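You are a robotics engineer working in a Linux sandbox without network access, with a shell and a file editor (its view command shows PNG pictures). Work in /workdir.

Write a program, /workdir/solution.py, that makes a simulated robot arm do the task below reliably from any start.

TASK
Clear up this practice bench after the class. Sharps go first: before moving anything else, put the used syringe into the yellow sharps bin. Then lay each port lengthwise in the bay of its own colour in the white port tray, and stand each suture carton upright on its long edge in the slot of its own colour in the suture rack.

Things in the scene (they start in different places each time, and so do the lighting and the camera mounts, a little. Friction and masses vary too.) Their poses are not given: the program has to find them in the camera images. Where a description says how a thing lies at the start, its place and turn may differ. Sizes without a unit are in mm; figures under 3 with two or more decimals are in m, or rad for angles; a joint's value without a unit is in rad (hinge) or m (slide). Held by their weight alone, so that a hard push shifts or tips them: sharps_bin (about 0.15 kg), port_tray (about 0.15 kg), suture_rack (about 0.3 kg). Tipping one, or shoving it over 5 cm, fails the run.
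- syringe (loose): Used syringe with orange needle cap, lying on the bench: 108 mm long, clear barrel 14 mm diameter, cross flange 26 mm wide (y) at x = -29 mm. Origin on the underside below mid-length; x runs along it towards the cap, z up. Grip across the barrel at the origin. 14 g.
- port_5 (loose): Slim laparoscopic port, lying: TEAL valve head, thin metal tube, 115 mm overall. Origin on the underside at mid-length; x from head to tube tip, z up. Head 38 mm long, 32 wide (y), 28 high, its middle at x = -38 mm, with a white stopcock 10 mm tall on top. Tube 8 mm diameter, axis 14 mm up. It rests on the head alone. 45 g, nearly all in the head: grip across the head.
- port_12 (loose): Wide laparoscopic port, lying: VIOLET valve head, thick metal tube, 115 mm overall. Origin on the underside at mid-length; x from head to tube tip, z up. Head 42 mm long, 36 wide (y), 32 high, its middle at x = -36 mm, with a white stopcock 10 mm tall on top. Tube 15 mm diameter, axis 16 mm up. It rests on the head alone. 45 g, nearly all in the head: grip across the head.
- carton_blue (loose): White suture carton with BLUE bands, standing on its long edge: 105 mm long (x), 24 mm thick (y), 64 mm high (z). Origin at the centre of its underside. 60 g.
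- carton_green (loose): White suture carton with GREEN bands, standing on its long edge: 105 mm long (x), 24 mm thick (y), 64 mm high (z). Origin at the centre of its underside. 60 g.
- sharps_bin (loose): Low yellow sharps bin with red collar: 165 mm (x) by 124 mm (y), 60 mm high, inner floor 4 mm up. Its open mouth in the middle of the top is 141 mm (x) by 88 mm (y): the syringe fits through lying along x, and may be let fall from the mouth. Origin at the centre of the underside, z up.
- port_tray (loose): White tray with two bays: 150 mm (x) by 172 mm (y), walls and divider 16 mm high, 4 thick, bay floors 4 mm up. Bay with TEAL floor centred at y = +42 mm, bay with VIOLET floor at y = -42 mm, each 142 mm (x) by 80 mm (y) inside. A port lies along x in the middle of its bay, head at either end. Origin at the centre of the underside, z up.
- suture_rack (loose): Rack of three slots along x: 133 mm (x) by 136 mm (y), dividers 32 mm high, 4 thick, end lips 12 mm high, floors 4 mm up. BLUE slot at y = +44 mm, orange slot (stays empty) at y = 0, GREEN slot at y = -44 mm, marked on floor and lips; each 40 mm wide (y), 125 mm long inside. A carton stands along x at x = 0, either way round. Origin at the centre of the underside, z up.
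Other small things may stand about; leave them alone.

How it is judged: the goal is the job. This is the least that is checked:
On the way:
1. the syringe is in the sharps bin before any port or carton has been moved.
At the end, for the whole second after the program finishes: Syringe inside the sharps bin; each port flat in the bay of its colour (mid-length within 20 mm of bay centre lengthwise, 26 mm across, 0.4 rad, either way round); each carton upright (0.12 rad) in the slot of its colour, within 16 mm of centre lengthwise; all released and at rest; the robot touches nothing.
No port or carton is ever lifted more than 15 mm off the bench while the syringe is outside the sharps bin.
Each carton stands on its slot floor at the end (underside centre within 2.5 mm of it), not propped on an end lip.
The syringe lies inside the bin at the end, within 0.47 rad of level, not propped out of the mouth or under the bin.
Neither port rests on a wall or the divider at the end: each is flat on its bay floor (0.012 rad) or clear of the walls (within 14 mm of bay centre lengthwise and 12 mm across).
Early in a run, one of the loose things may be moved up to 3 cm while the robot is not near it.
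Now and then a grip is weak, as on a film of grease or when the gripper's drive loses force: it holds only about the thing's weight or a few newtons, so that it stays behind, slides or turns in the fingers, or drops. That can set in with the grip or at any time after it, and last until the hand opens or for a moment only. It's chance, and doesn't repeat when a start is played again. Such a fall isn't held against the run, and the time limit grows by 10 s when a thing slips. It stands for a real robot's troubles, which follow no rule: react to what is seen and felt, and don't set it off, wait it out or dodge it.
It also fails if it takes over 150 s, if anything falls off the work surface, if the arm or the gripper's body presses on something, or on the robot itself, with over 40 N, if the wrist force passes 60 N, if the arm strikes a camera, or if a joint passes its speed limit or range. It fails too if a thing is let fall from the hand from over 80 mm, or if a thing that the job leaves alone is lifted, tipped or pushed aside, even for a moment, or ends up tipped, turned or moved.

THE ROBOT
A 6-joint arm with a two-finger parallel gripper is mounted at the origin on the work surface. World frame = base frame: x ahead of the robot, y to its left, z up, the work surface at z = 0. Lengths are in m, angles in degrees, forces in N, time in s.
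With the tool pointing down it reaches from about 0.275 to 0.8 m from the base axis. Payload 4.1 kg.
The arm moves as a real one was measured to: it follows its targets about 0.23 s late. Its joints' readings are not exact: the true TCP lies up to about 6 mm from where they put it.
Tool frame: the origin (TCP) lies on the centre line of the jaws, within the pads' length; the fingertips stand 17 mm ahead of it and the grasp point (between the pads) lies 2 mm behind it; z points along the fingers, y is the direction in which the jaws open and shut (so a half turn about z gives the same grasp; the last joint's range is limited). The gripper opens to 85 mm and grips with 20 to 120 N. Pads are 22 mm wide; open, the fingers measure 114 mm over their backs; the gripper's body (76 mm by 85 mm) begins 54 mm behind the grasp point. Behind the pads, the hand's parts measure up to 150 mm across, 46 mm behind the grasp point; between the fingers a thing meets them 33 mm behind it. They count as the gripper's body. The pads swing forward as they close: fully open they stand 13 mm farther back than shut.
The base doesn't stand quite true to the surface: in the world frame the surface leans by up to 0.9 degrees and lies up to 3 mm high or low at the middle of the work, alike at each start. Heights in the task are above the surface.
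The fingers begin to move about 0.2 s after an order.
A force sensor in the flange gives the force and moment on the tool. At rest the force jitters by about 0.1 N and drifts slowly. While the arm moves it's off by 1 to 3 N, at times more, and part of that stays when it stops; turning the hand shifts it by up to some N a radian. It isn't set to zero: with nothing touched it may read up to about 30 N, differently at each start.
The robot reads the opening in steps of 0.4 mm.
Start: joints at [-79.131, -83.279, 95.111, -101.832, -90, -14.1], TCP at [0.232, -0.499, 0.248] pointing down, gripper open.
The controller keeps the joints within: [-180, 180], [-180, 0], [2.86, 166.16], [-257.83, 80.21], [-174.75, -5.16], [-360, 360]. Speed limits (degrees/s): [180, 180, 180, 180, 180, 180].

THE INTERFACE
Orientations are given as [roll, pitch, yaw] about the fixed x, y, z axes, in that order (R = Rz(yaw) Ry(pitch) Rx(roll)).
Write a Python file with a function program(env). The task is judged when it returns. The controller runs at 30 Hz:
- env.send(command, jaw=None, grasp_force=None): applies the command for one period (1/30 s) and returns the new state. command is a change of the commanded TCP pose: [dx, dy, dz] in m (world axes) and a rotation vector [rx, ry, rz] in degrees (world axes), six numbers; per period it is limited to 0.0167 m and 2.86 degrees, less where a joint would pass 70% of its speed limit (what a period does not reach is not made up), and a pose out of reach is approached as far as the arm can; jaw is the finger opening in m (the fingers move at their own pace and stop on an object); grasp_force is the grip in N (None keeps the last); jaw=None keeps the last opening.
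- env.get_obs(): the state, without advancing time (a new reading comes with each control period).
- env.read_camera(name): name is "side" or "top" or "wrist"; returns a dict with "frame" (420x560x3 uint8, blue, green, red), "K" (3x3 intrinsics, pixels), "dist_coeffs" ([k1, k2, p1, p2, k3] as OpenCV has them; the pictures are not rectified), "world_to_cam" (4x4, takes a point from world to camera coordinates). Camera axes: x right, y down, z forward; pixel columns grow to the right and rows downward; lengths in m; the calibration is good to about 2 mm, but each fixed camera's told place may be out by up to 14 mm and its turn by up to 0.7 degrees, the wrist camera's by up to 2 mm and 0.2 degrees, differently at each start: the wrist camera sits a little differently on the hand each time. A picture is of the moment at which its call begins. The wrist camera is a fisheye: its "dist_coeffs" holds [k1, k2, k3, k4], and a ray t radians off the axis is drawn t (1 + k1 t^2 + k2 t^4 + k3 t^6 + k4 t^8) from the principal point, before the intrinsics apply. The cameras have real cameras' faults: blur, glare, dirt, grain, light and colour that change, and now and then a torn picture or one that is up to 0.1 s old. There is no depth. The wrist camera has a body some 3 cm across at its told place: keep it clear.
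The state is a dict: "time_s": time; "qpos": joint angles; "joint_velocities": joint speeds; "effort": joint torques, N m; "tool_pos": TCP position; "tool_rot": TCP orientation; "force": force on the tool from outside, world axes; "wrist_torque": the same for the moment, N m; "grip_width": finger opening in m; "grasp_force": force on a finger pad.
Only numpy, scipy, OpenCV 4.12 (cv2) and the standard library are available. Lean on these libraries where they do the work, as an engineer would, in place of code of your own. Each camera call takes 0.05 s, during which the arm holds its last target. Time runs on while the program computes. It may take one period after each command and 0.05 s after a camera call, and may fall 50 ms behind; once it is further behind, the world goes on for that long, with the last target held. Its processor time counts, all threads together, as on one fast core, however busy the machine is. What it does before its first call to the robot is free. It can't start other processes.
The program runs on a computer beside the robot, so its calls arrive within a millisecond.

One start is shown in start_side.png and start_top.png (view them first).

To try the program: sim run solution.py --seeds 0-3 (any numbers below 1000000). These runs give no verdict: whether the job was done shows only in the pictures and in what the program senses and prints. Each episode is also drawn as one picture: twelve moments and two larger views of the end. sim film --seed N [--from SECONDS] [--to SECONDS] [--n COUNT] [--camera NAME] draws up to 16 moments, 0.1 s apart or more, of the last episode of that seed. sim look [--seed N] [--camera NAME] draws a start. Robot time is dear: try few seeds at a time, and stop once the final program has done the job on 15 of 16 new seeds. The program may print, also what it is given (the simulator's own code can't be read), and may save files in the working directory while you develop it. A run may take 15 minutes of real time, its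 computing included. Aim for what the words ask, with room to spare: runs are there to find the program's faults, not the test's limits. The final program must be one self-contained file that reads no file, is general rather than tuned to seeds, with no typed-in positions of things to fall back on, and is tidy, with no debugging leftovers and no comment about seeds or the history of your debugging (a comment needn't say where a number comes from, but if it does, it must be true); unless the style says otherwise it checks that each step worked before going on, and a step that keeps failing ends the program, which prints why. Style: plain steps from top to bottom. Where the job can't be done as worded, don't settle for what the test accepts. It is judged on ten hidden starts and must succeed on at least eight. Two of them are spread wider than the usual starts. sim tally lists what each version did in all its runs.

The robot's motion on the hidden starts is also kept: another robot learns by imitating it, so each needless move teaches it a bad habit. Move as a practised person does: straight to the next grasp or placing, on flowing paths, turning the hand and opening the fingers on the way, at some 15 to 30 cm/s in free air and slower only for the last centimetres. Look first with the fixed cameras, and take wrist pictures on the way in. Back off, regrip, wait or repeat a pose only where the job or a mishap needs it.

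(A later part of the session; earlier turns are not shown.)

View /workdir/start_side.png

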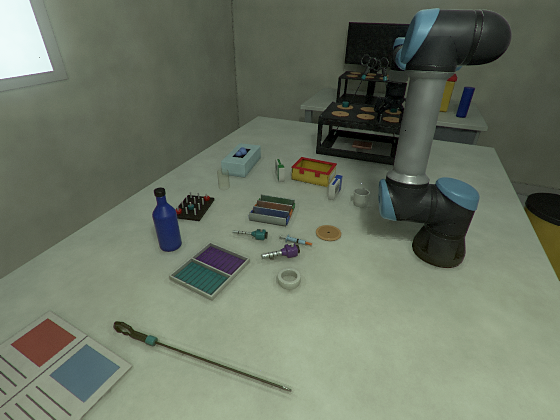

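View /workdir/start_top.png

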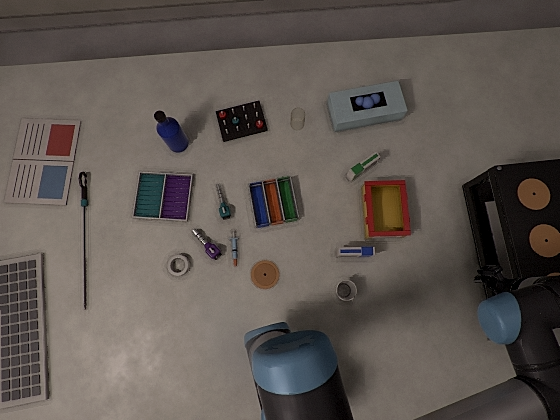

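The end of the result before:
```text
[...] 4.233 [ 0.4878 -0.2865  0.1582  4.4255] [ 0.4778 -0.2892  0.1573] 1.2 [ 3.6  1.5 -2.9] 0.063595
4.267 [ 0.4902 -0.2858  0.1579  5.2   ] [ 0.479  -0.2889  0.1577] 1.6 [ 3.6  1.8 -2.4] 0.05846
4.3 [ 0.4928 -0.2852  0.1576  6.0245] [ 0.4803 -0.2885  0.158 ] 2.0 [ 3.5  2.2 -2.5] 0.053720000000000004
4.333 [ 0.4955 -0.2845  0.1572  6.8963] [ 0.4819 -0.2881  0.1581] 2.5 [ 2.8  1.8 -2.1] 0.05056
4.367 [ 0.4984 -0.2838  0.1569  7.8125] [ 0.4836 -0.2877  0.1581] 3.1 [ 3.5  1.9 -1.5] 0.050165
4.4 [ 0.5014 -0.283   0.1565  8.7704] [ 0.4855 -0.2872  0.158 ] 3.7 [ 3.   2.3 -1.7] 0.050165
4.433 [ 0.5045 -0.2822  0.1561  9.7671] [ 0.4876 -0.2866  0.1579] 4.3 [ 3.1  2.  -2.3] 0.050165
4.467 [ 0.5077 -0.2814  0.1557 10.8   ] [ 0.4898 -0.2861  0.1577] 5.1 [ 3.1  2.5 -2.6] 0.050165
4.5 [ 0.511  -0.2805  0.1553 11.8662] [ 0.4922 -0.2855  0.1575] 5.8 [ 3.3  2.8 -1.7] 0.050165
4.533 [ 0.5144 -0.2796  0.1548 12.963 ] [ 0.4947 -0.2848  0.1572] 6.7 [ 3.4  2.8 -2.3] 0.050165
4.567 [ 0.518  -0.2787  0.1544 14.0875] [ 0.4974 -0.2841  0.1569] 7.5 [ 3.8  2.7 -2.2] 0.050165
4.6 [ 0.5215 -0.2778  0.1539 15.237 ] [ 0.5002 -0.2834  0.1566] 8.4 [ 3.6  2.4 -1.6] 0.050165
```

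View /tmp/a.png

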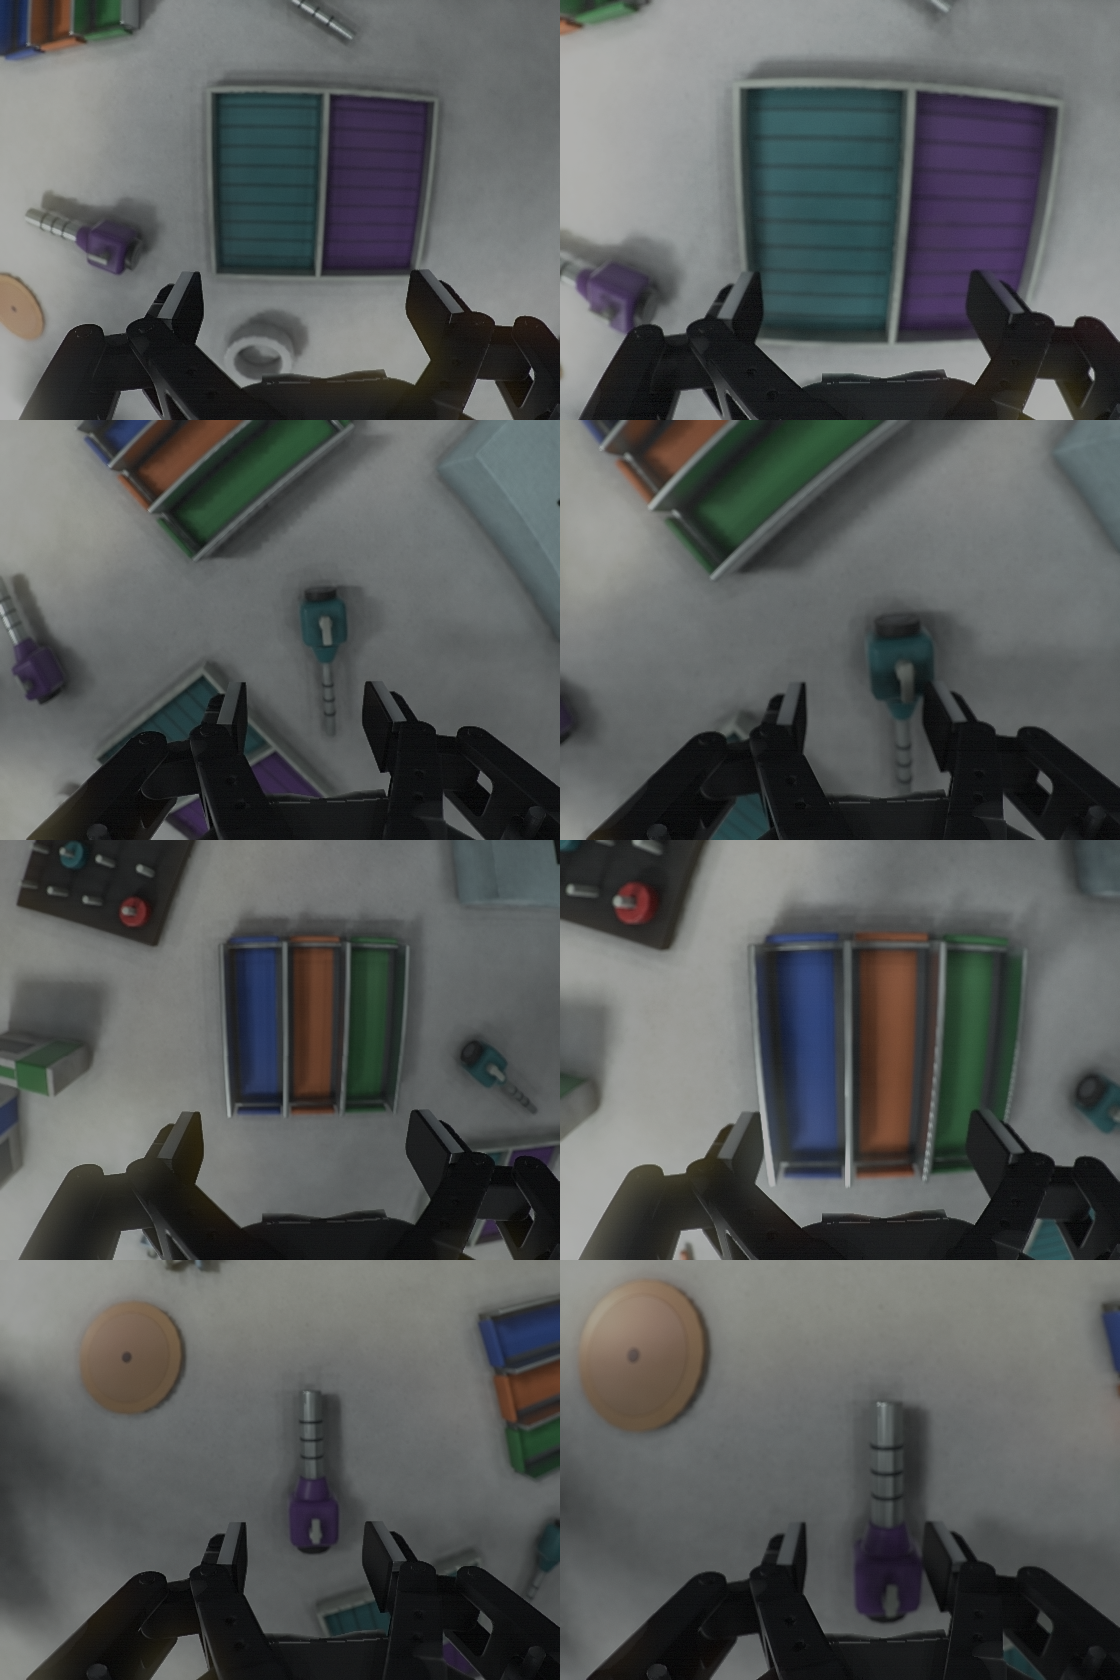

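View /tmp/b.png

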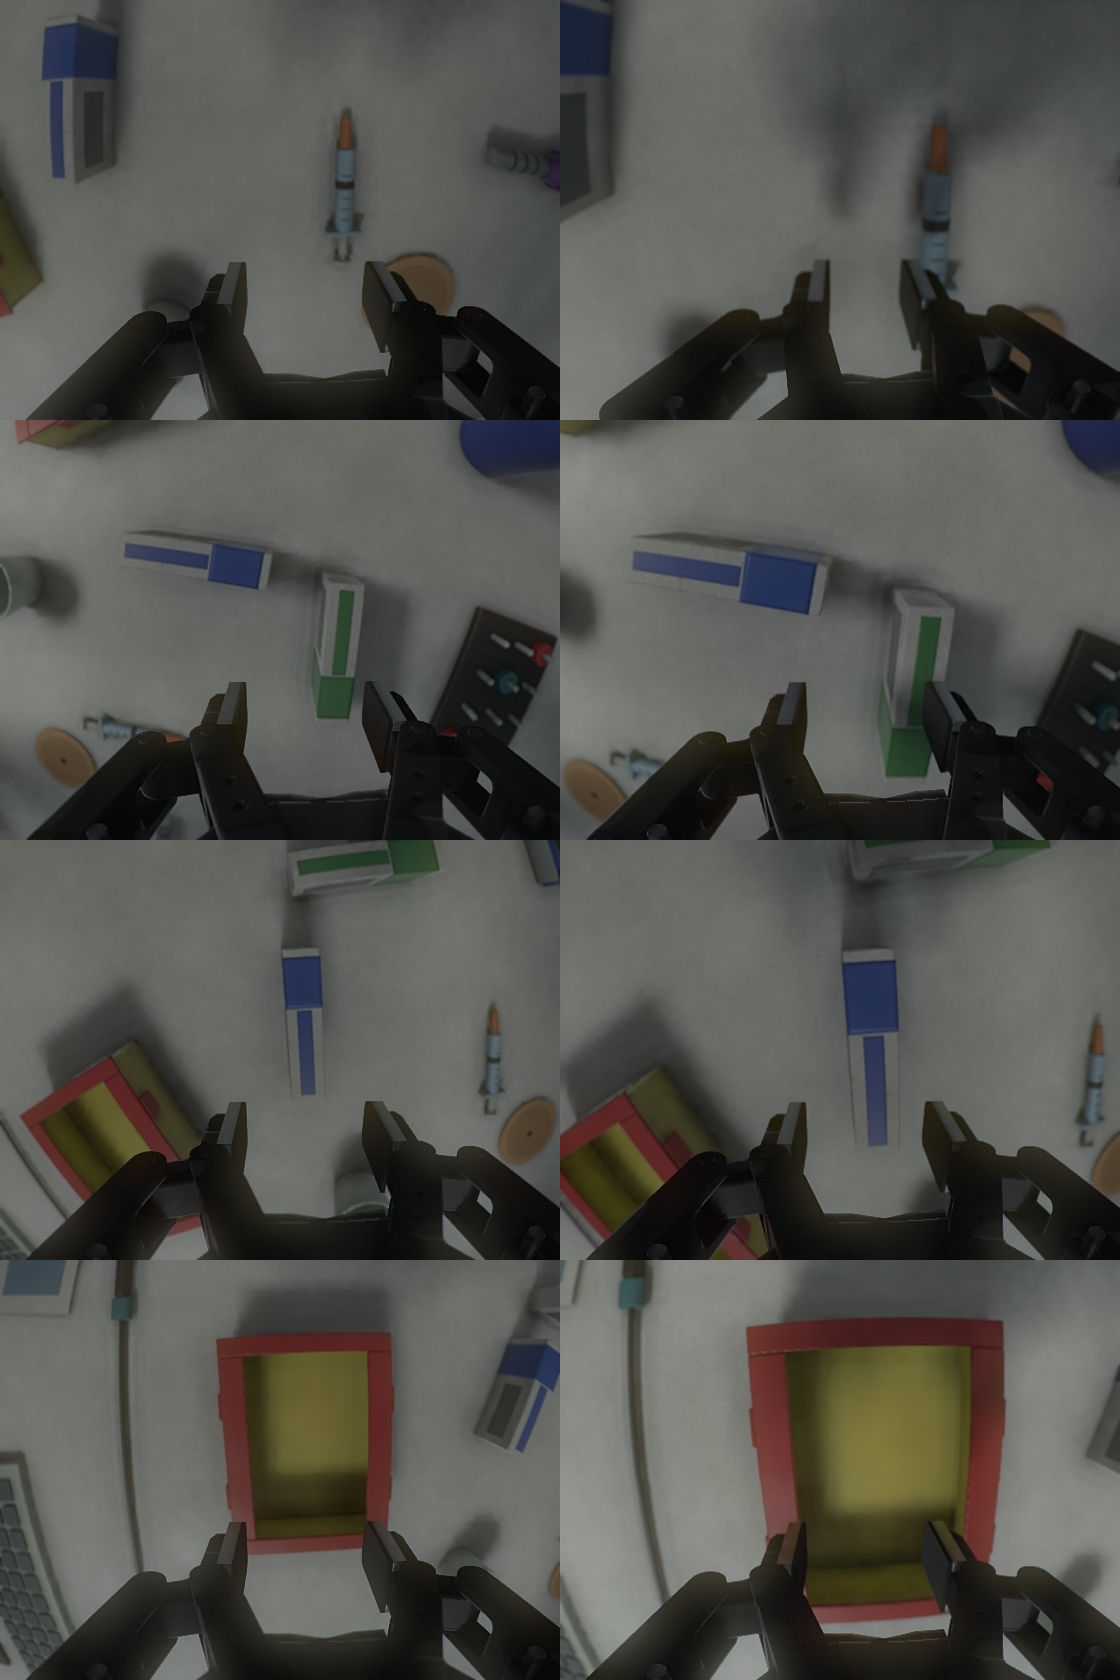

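```bash
cd /workdir/dev; cat > t1.py <<'E'
import pickle,cv2,numpy as np
log,pics=pickle.load(open('data/survey.pkl','rb'))
def proj(d,P):
    W=d['world_to_cam'];c=P@W[:3,:3].T+W[:3,3];r=np.hypot(c[...,0],c[...,1]);t=np.arctan2(r,c[...,2]);k=d['dist_coeffs']
    s=t*(1+k[0]*t*t)/r
    return np.stack([c[...,0]*s*d['K'][0,0]+d['K'][0,2],c[...,1]*s*d['K'][1,1]+d['K'][1,2]],-1).astype(np.float32)
H=dict(tray=.016,teal=.014,rack=.032,violet=.016,syr=.007,green=.064,blue=.064,bin=.06)
out=[]
for n,s,d in pics:
    if n=='side':continue
    a=np.radians(s['tool_rot'][2]);g=np.arange(.1,-.1,-.0005)
    U,V=np.meshgrid(g,g,indexing='ij')
    P=np.stack([s['tool_pos'][0]+U*np.cos(a)-V*np.sin(a),s['tool_pos'][1]+U*np.sin(a)+V*np.cos(a),0*U+H[n]],-1)
    uv=proj(d,P);im=cv2.remap(d['frame'],uv[...,0],uv[...,1],cv2.INTER_CUBIC)
    im=np.clip(im*(160/np.median(d['frame'][:250])),0,255).astype(np.uint8)
    for i in range(0,400,20):
        im[i,:6]=im[:6,i]=(0,0,255)
    out.append(im)
cv2.imwrite('/tmp/a.png',np.vstack([np.hstack(out[i*4:i*4+4]) for i in range(4)]))
E
python3 t1.py
```

View /tmp/a.png

View /workdir/pics/film_25_1.png

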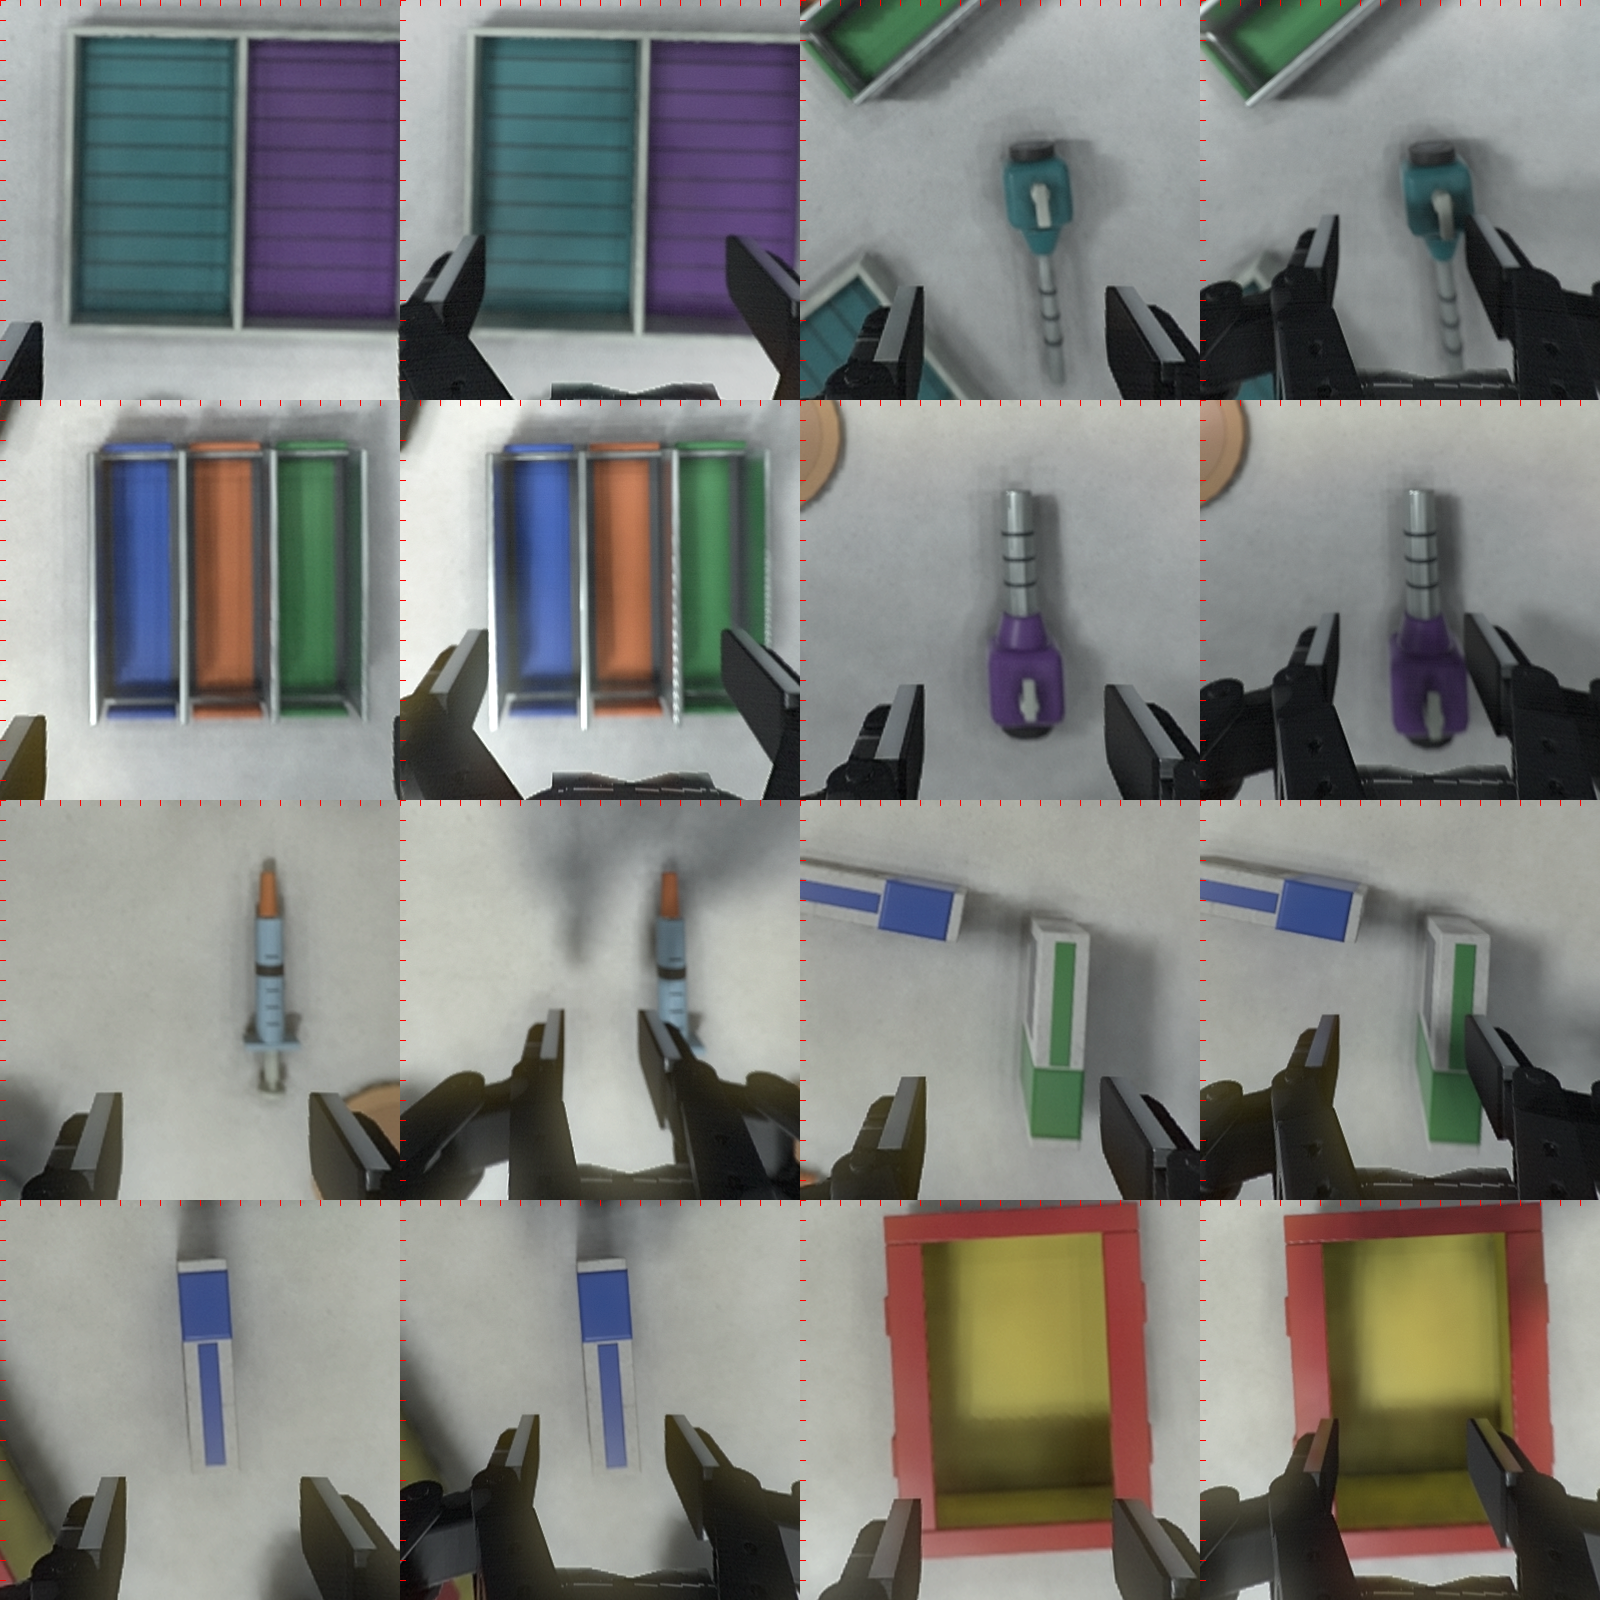

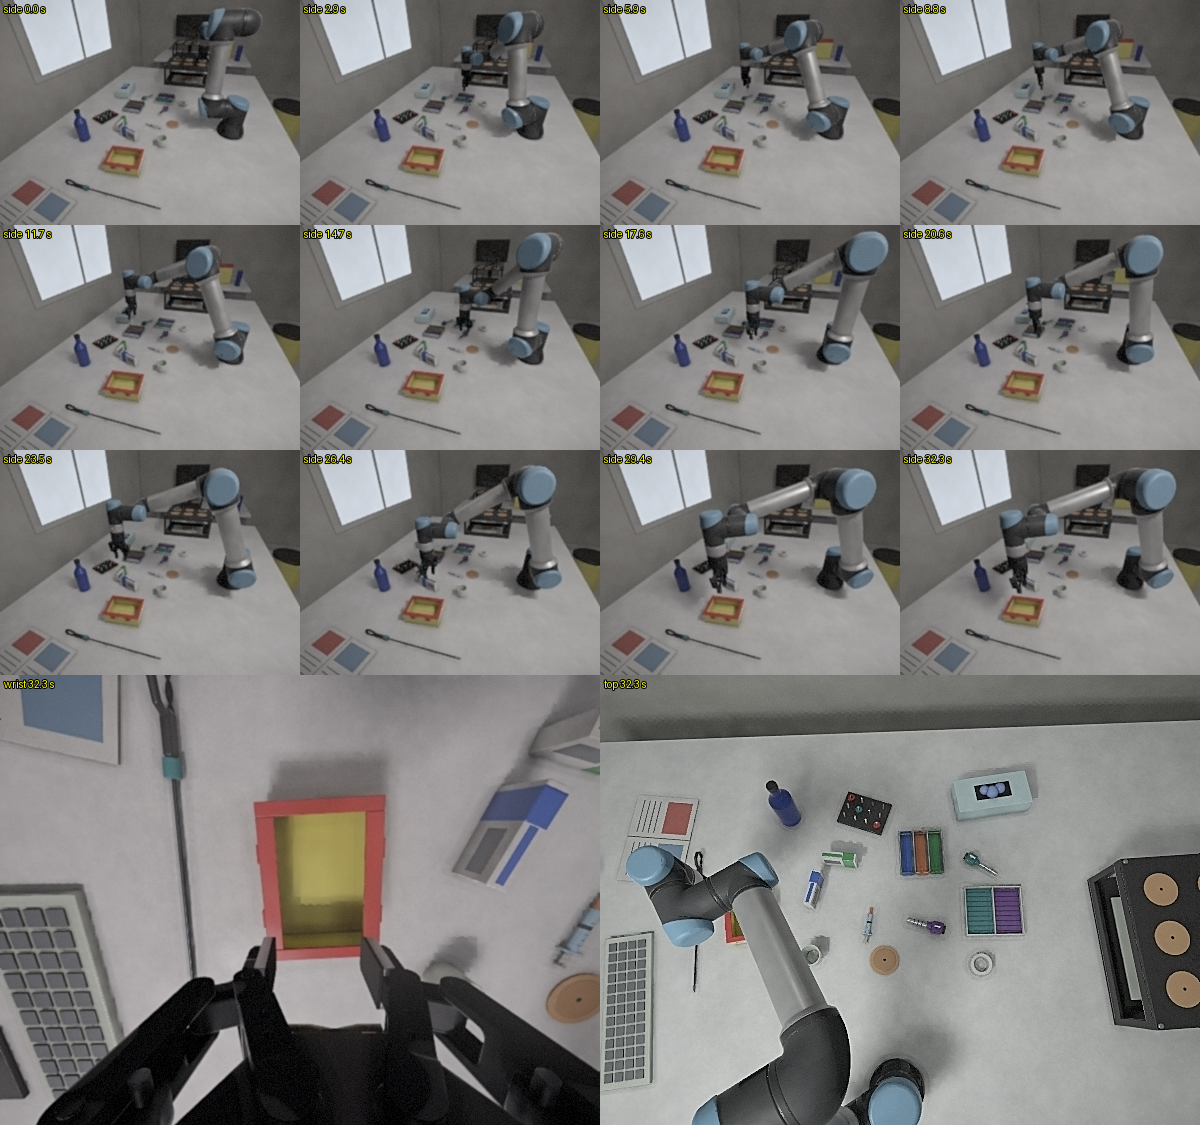

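```bash
cd /workdir; cat > dev/probe2.py <<'E'
import pickle,time,os,numpy as np
def program(env):
    key=int(env.read_camera('top')['world_to_cam'][0,3]*1e5)
    s=env.get_obs(); cmd=np.array([*s['tool_pos'],s['tool_rot'][2]]); log=[];pics=[]
    def step(p,jaw=None):
        nonlocal cmd
        d=p-cmd;cmd=np.array(p);s=env.send([*d[:3],0,0,d[3]],jaw=jaw);log.append((cmd.copy(),jaw,s));return s
    def go(g,T,jaw=None,hold=0,snap=False):
        a=cmd.copy();g=np.array(g,float);n=int(T*30)
        for i in range(1,n+hold+1):
            u=min(i/n,1);step(a+(g-a)*(3*u*u-2*u**3),jaw)
            if snap and i%4==0: pics.append((env.get_obs(),env.read_camera('wrist')))
    for x,y,yaw in eval(open('/workdir/dev/pts.txt').read()):
        go([x,y,.14,yaw],.6+np.hypot(x-cmd[0],y-cmd[1])/.2,jaw=.02,snap=True)
        go([x,y,.032,yaw],.8,hold=10)
        f0=np.mean([l[2]['force'] for l in log[-3:]],0);tr=[]
        while True:
            s=step(cmd-[0,0,.0004,0]);tr.append((s['tool_pos'][2],s['force'][2]-f0[2]))
            if tr[-1][1]>4 or cmd[2]<0:break
        c=s['tool_pos'][2]
        for i in range(7):
            s=step(np.array([x,y,c+.001,yaw]));tr.append((s['tool_pos'][2],s['force'][2]-f0[2]))
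        print(x,y,yaw,'z',round(c*1e3,1),' '.join(f'{z*1e3:.1f}:{f:.1f}' for z,f in tr[-11:]))
        go([x,y,.14,yaw],.7)
    pickle.dump((log,pics),open(f'/workdir/dev/data/touch_{key}.pkl','wb'))
E
echo "[(.29,-.42,-30),(.72,-.2,0),(.38,-.12,0),(.67,.33,90),(.28,.42,60)]" > dev/pts.txt
sim run dev/probe2.py --seeds 1
echo "[(.29,-.42,-30),(.67,-.16,0),(.38,-.12,0),(.67,.33,90),(.28,.42,60)]" > dev/pts.txt
sim run dev/probe2.py --seeds 2

```

```text
seed 1: ran (33.03 s, 0.05 s of it while the program computed)
  peaks (forces smoothed over 0.04 s; joint_speed as a share of its limit): {'wrist_N': 51.18, 'joint_speed': 0.24}
  printed:
    0.29 -0.42 -30 z 22.8 23.9:-0.3 23.5:-0.5 23.1:-0.5 22.8:13.1 22.7:25.8 22.6:33.4 22.7:25.4 22.8:15.6 22.9:8.6 23.0:3.6 23.1:0.4
    0.72 -0.2 0 z 26.9 27.9:-0.1 27.5:-0.3 27.1:0.3 26.9:7.7 26.7:11.8 26.7:14.7 26.8:11.1 26.9:6.8 27.0:3.8 27.0:1.5 27.1:-0.1
    0.38 -0.12 0 z 22.0 23.1:0.7 22.7:0.8 22.3:1.4 22.0:20.8 21.9:41.6 21.8:56.3 21.9:45.5 22.0:29.2 22.1:17.7 22.2:9.7 22.3:3.6
    0.67 0.33 90 z 26.0 27.1:0.1 26.7:-0.1 26.3:-0.2 26.0:6.3 25.9:10.6 25.9:13.7 26.0:10.7 26.1:7.0 26.1:3.7 26.2:1.5 26.2:0.0
    0.28 0.42 60 z 21.9 23.1:0.8 22.7:0.4 22.3:0.4 21.9:4.6 21.7:19.7 21.6:27.3 21.7:22.3 21.8:13.8 21.9:6.5 22.0:1.7 22.1:0.4
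seed 1 drawn, picture: /workdir/pics/film_26_1.png
1 run
seed 2: ran (33.87 s, 1.37 s of it while the program computed)
  peaks (forces smoothed over 0.04 s; joint_speed as a share of its limit): {'wrist_N': 52.6, 'joint_speed': 0.24}
  printed:
    0.29 -0.42 -30 z 22.8 23.9:0.5 23.5:0.7 23.1:0.9 22.8:14.9 22.7:27.5 22.6:34.9 22.7:27.2 22.8:17.4 22.9:10.6 23.0:5.7 23.1:2.1
    0.67 -0.16 0 z 26.0 27.1:-0.3 26.7:-0.2 26.3:0.0 26.0:8.6 25.9:14.0 25.9:17.6 25.9:13.4 26.0:8.5 26.1:4.8 26.2:2.2 26.2:-0.1
    0.38 -0.12 0 z 22.0 23.1:0.6 22.7:0.4 22.3:1.8 22.0:21.9 21.9:43.2 21.8:57.3 21.9:46.7 22.0:30.1 22.1:18.5 22.1:10.4 22.3:4.3
    0.67 0.33 90 z 26.0 27.1:0.2 26.7:0.3 26.3:0.1 26.0:7.0 26.0:11.3 25.9:14.3 26.0:11.4 26.0:7.5 26.1:4.4 26.2:2.1 26.2:0.3
    0.28 0.42 60 z 21.9 23.1:0.1 22.7:-0.1 22.3:0.1 21.9:6.1 21.7:19.8 21.6:27.9 21.7:22.5 21.8:13.8 21.9:7.0 22.0:2.1 22.1:-0.1
seed 2 drawn, picture: /workdir/pics/film_27_2.png
1 run
```

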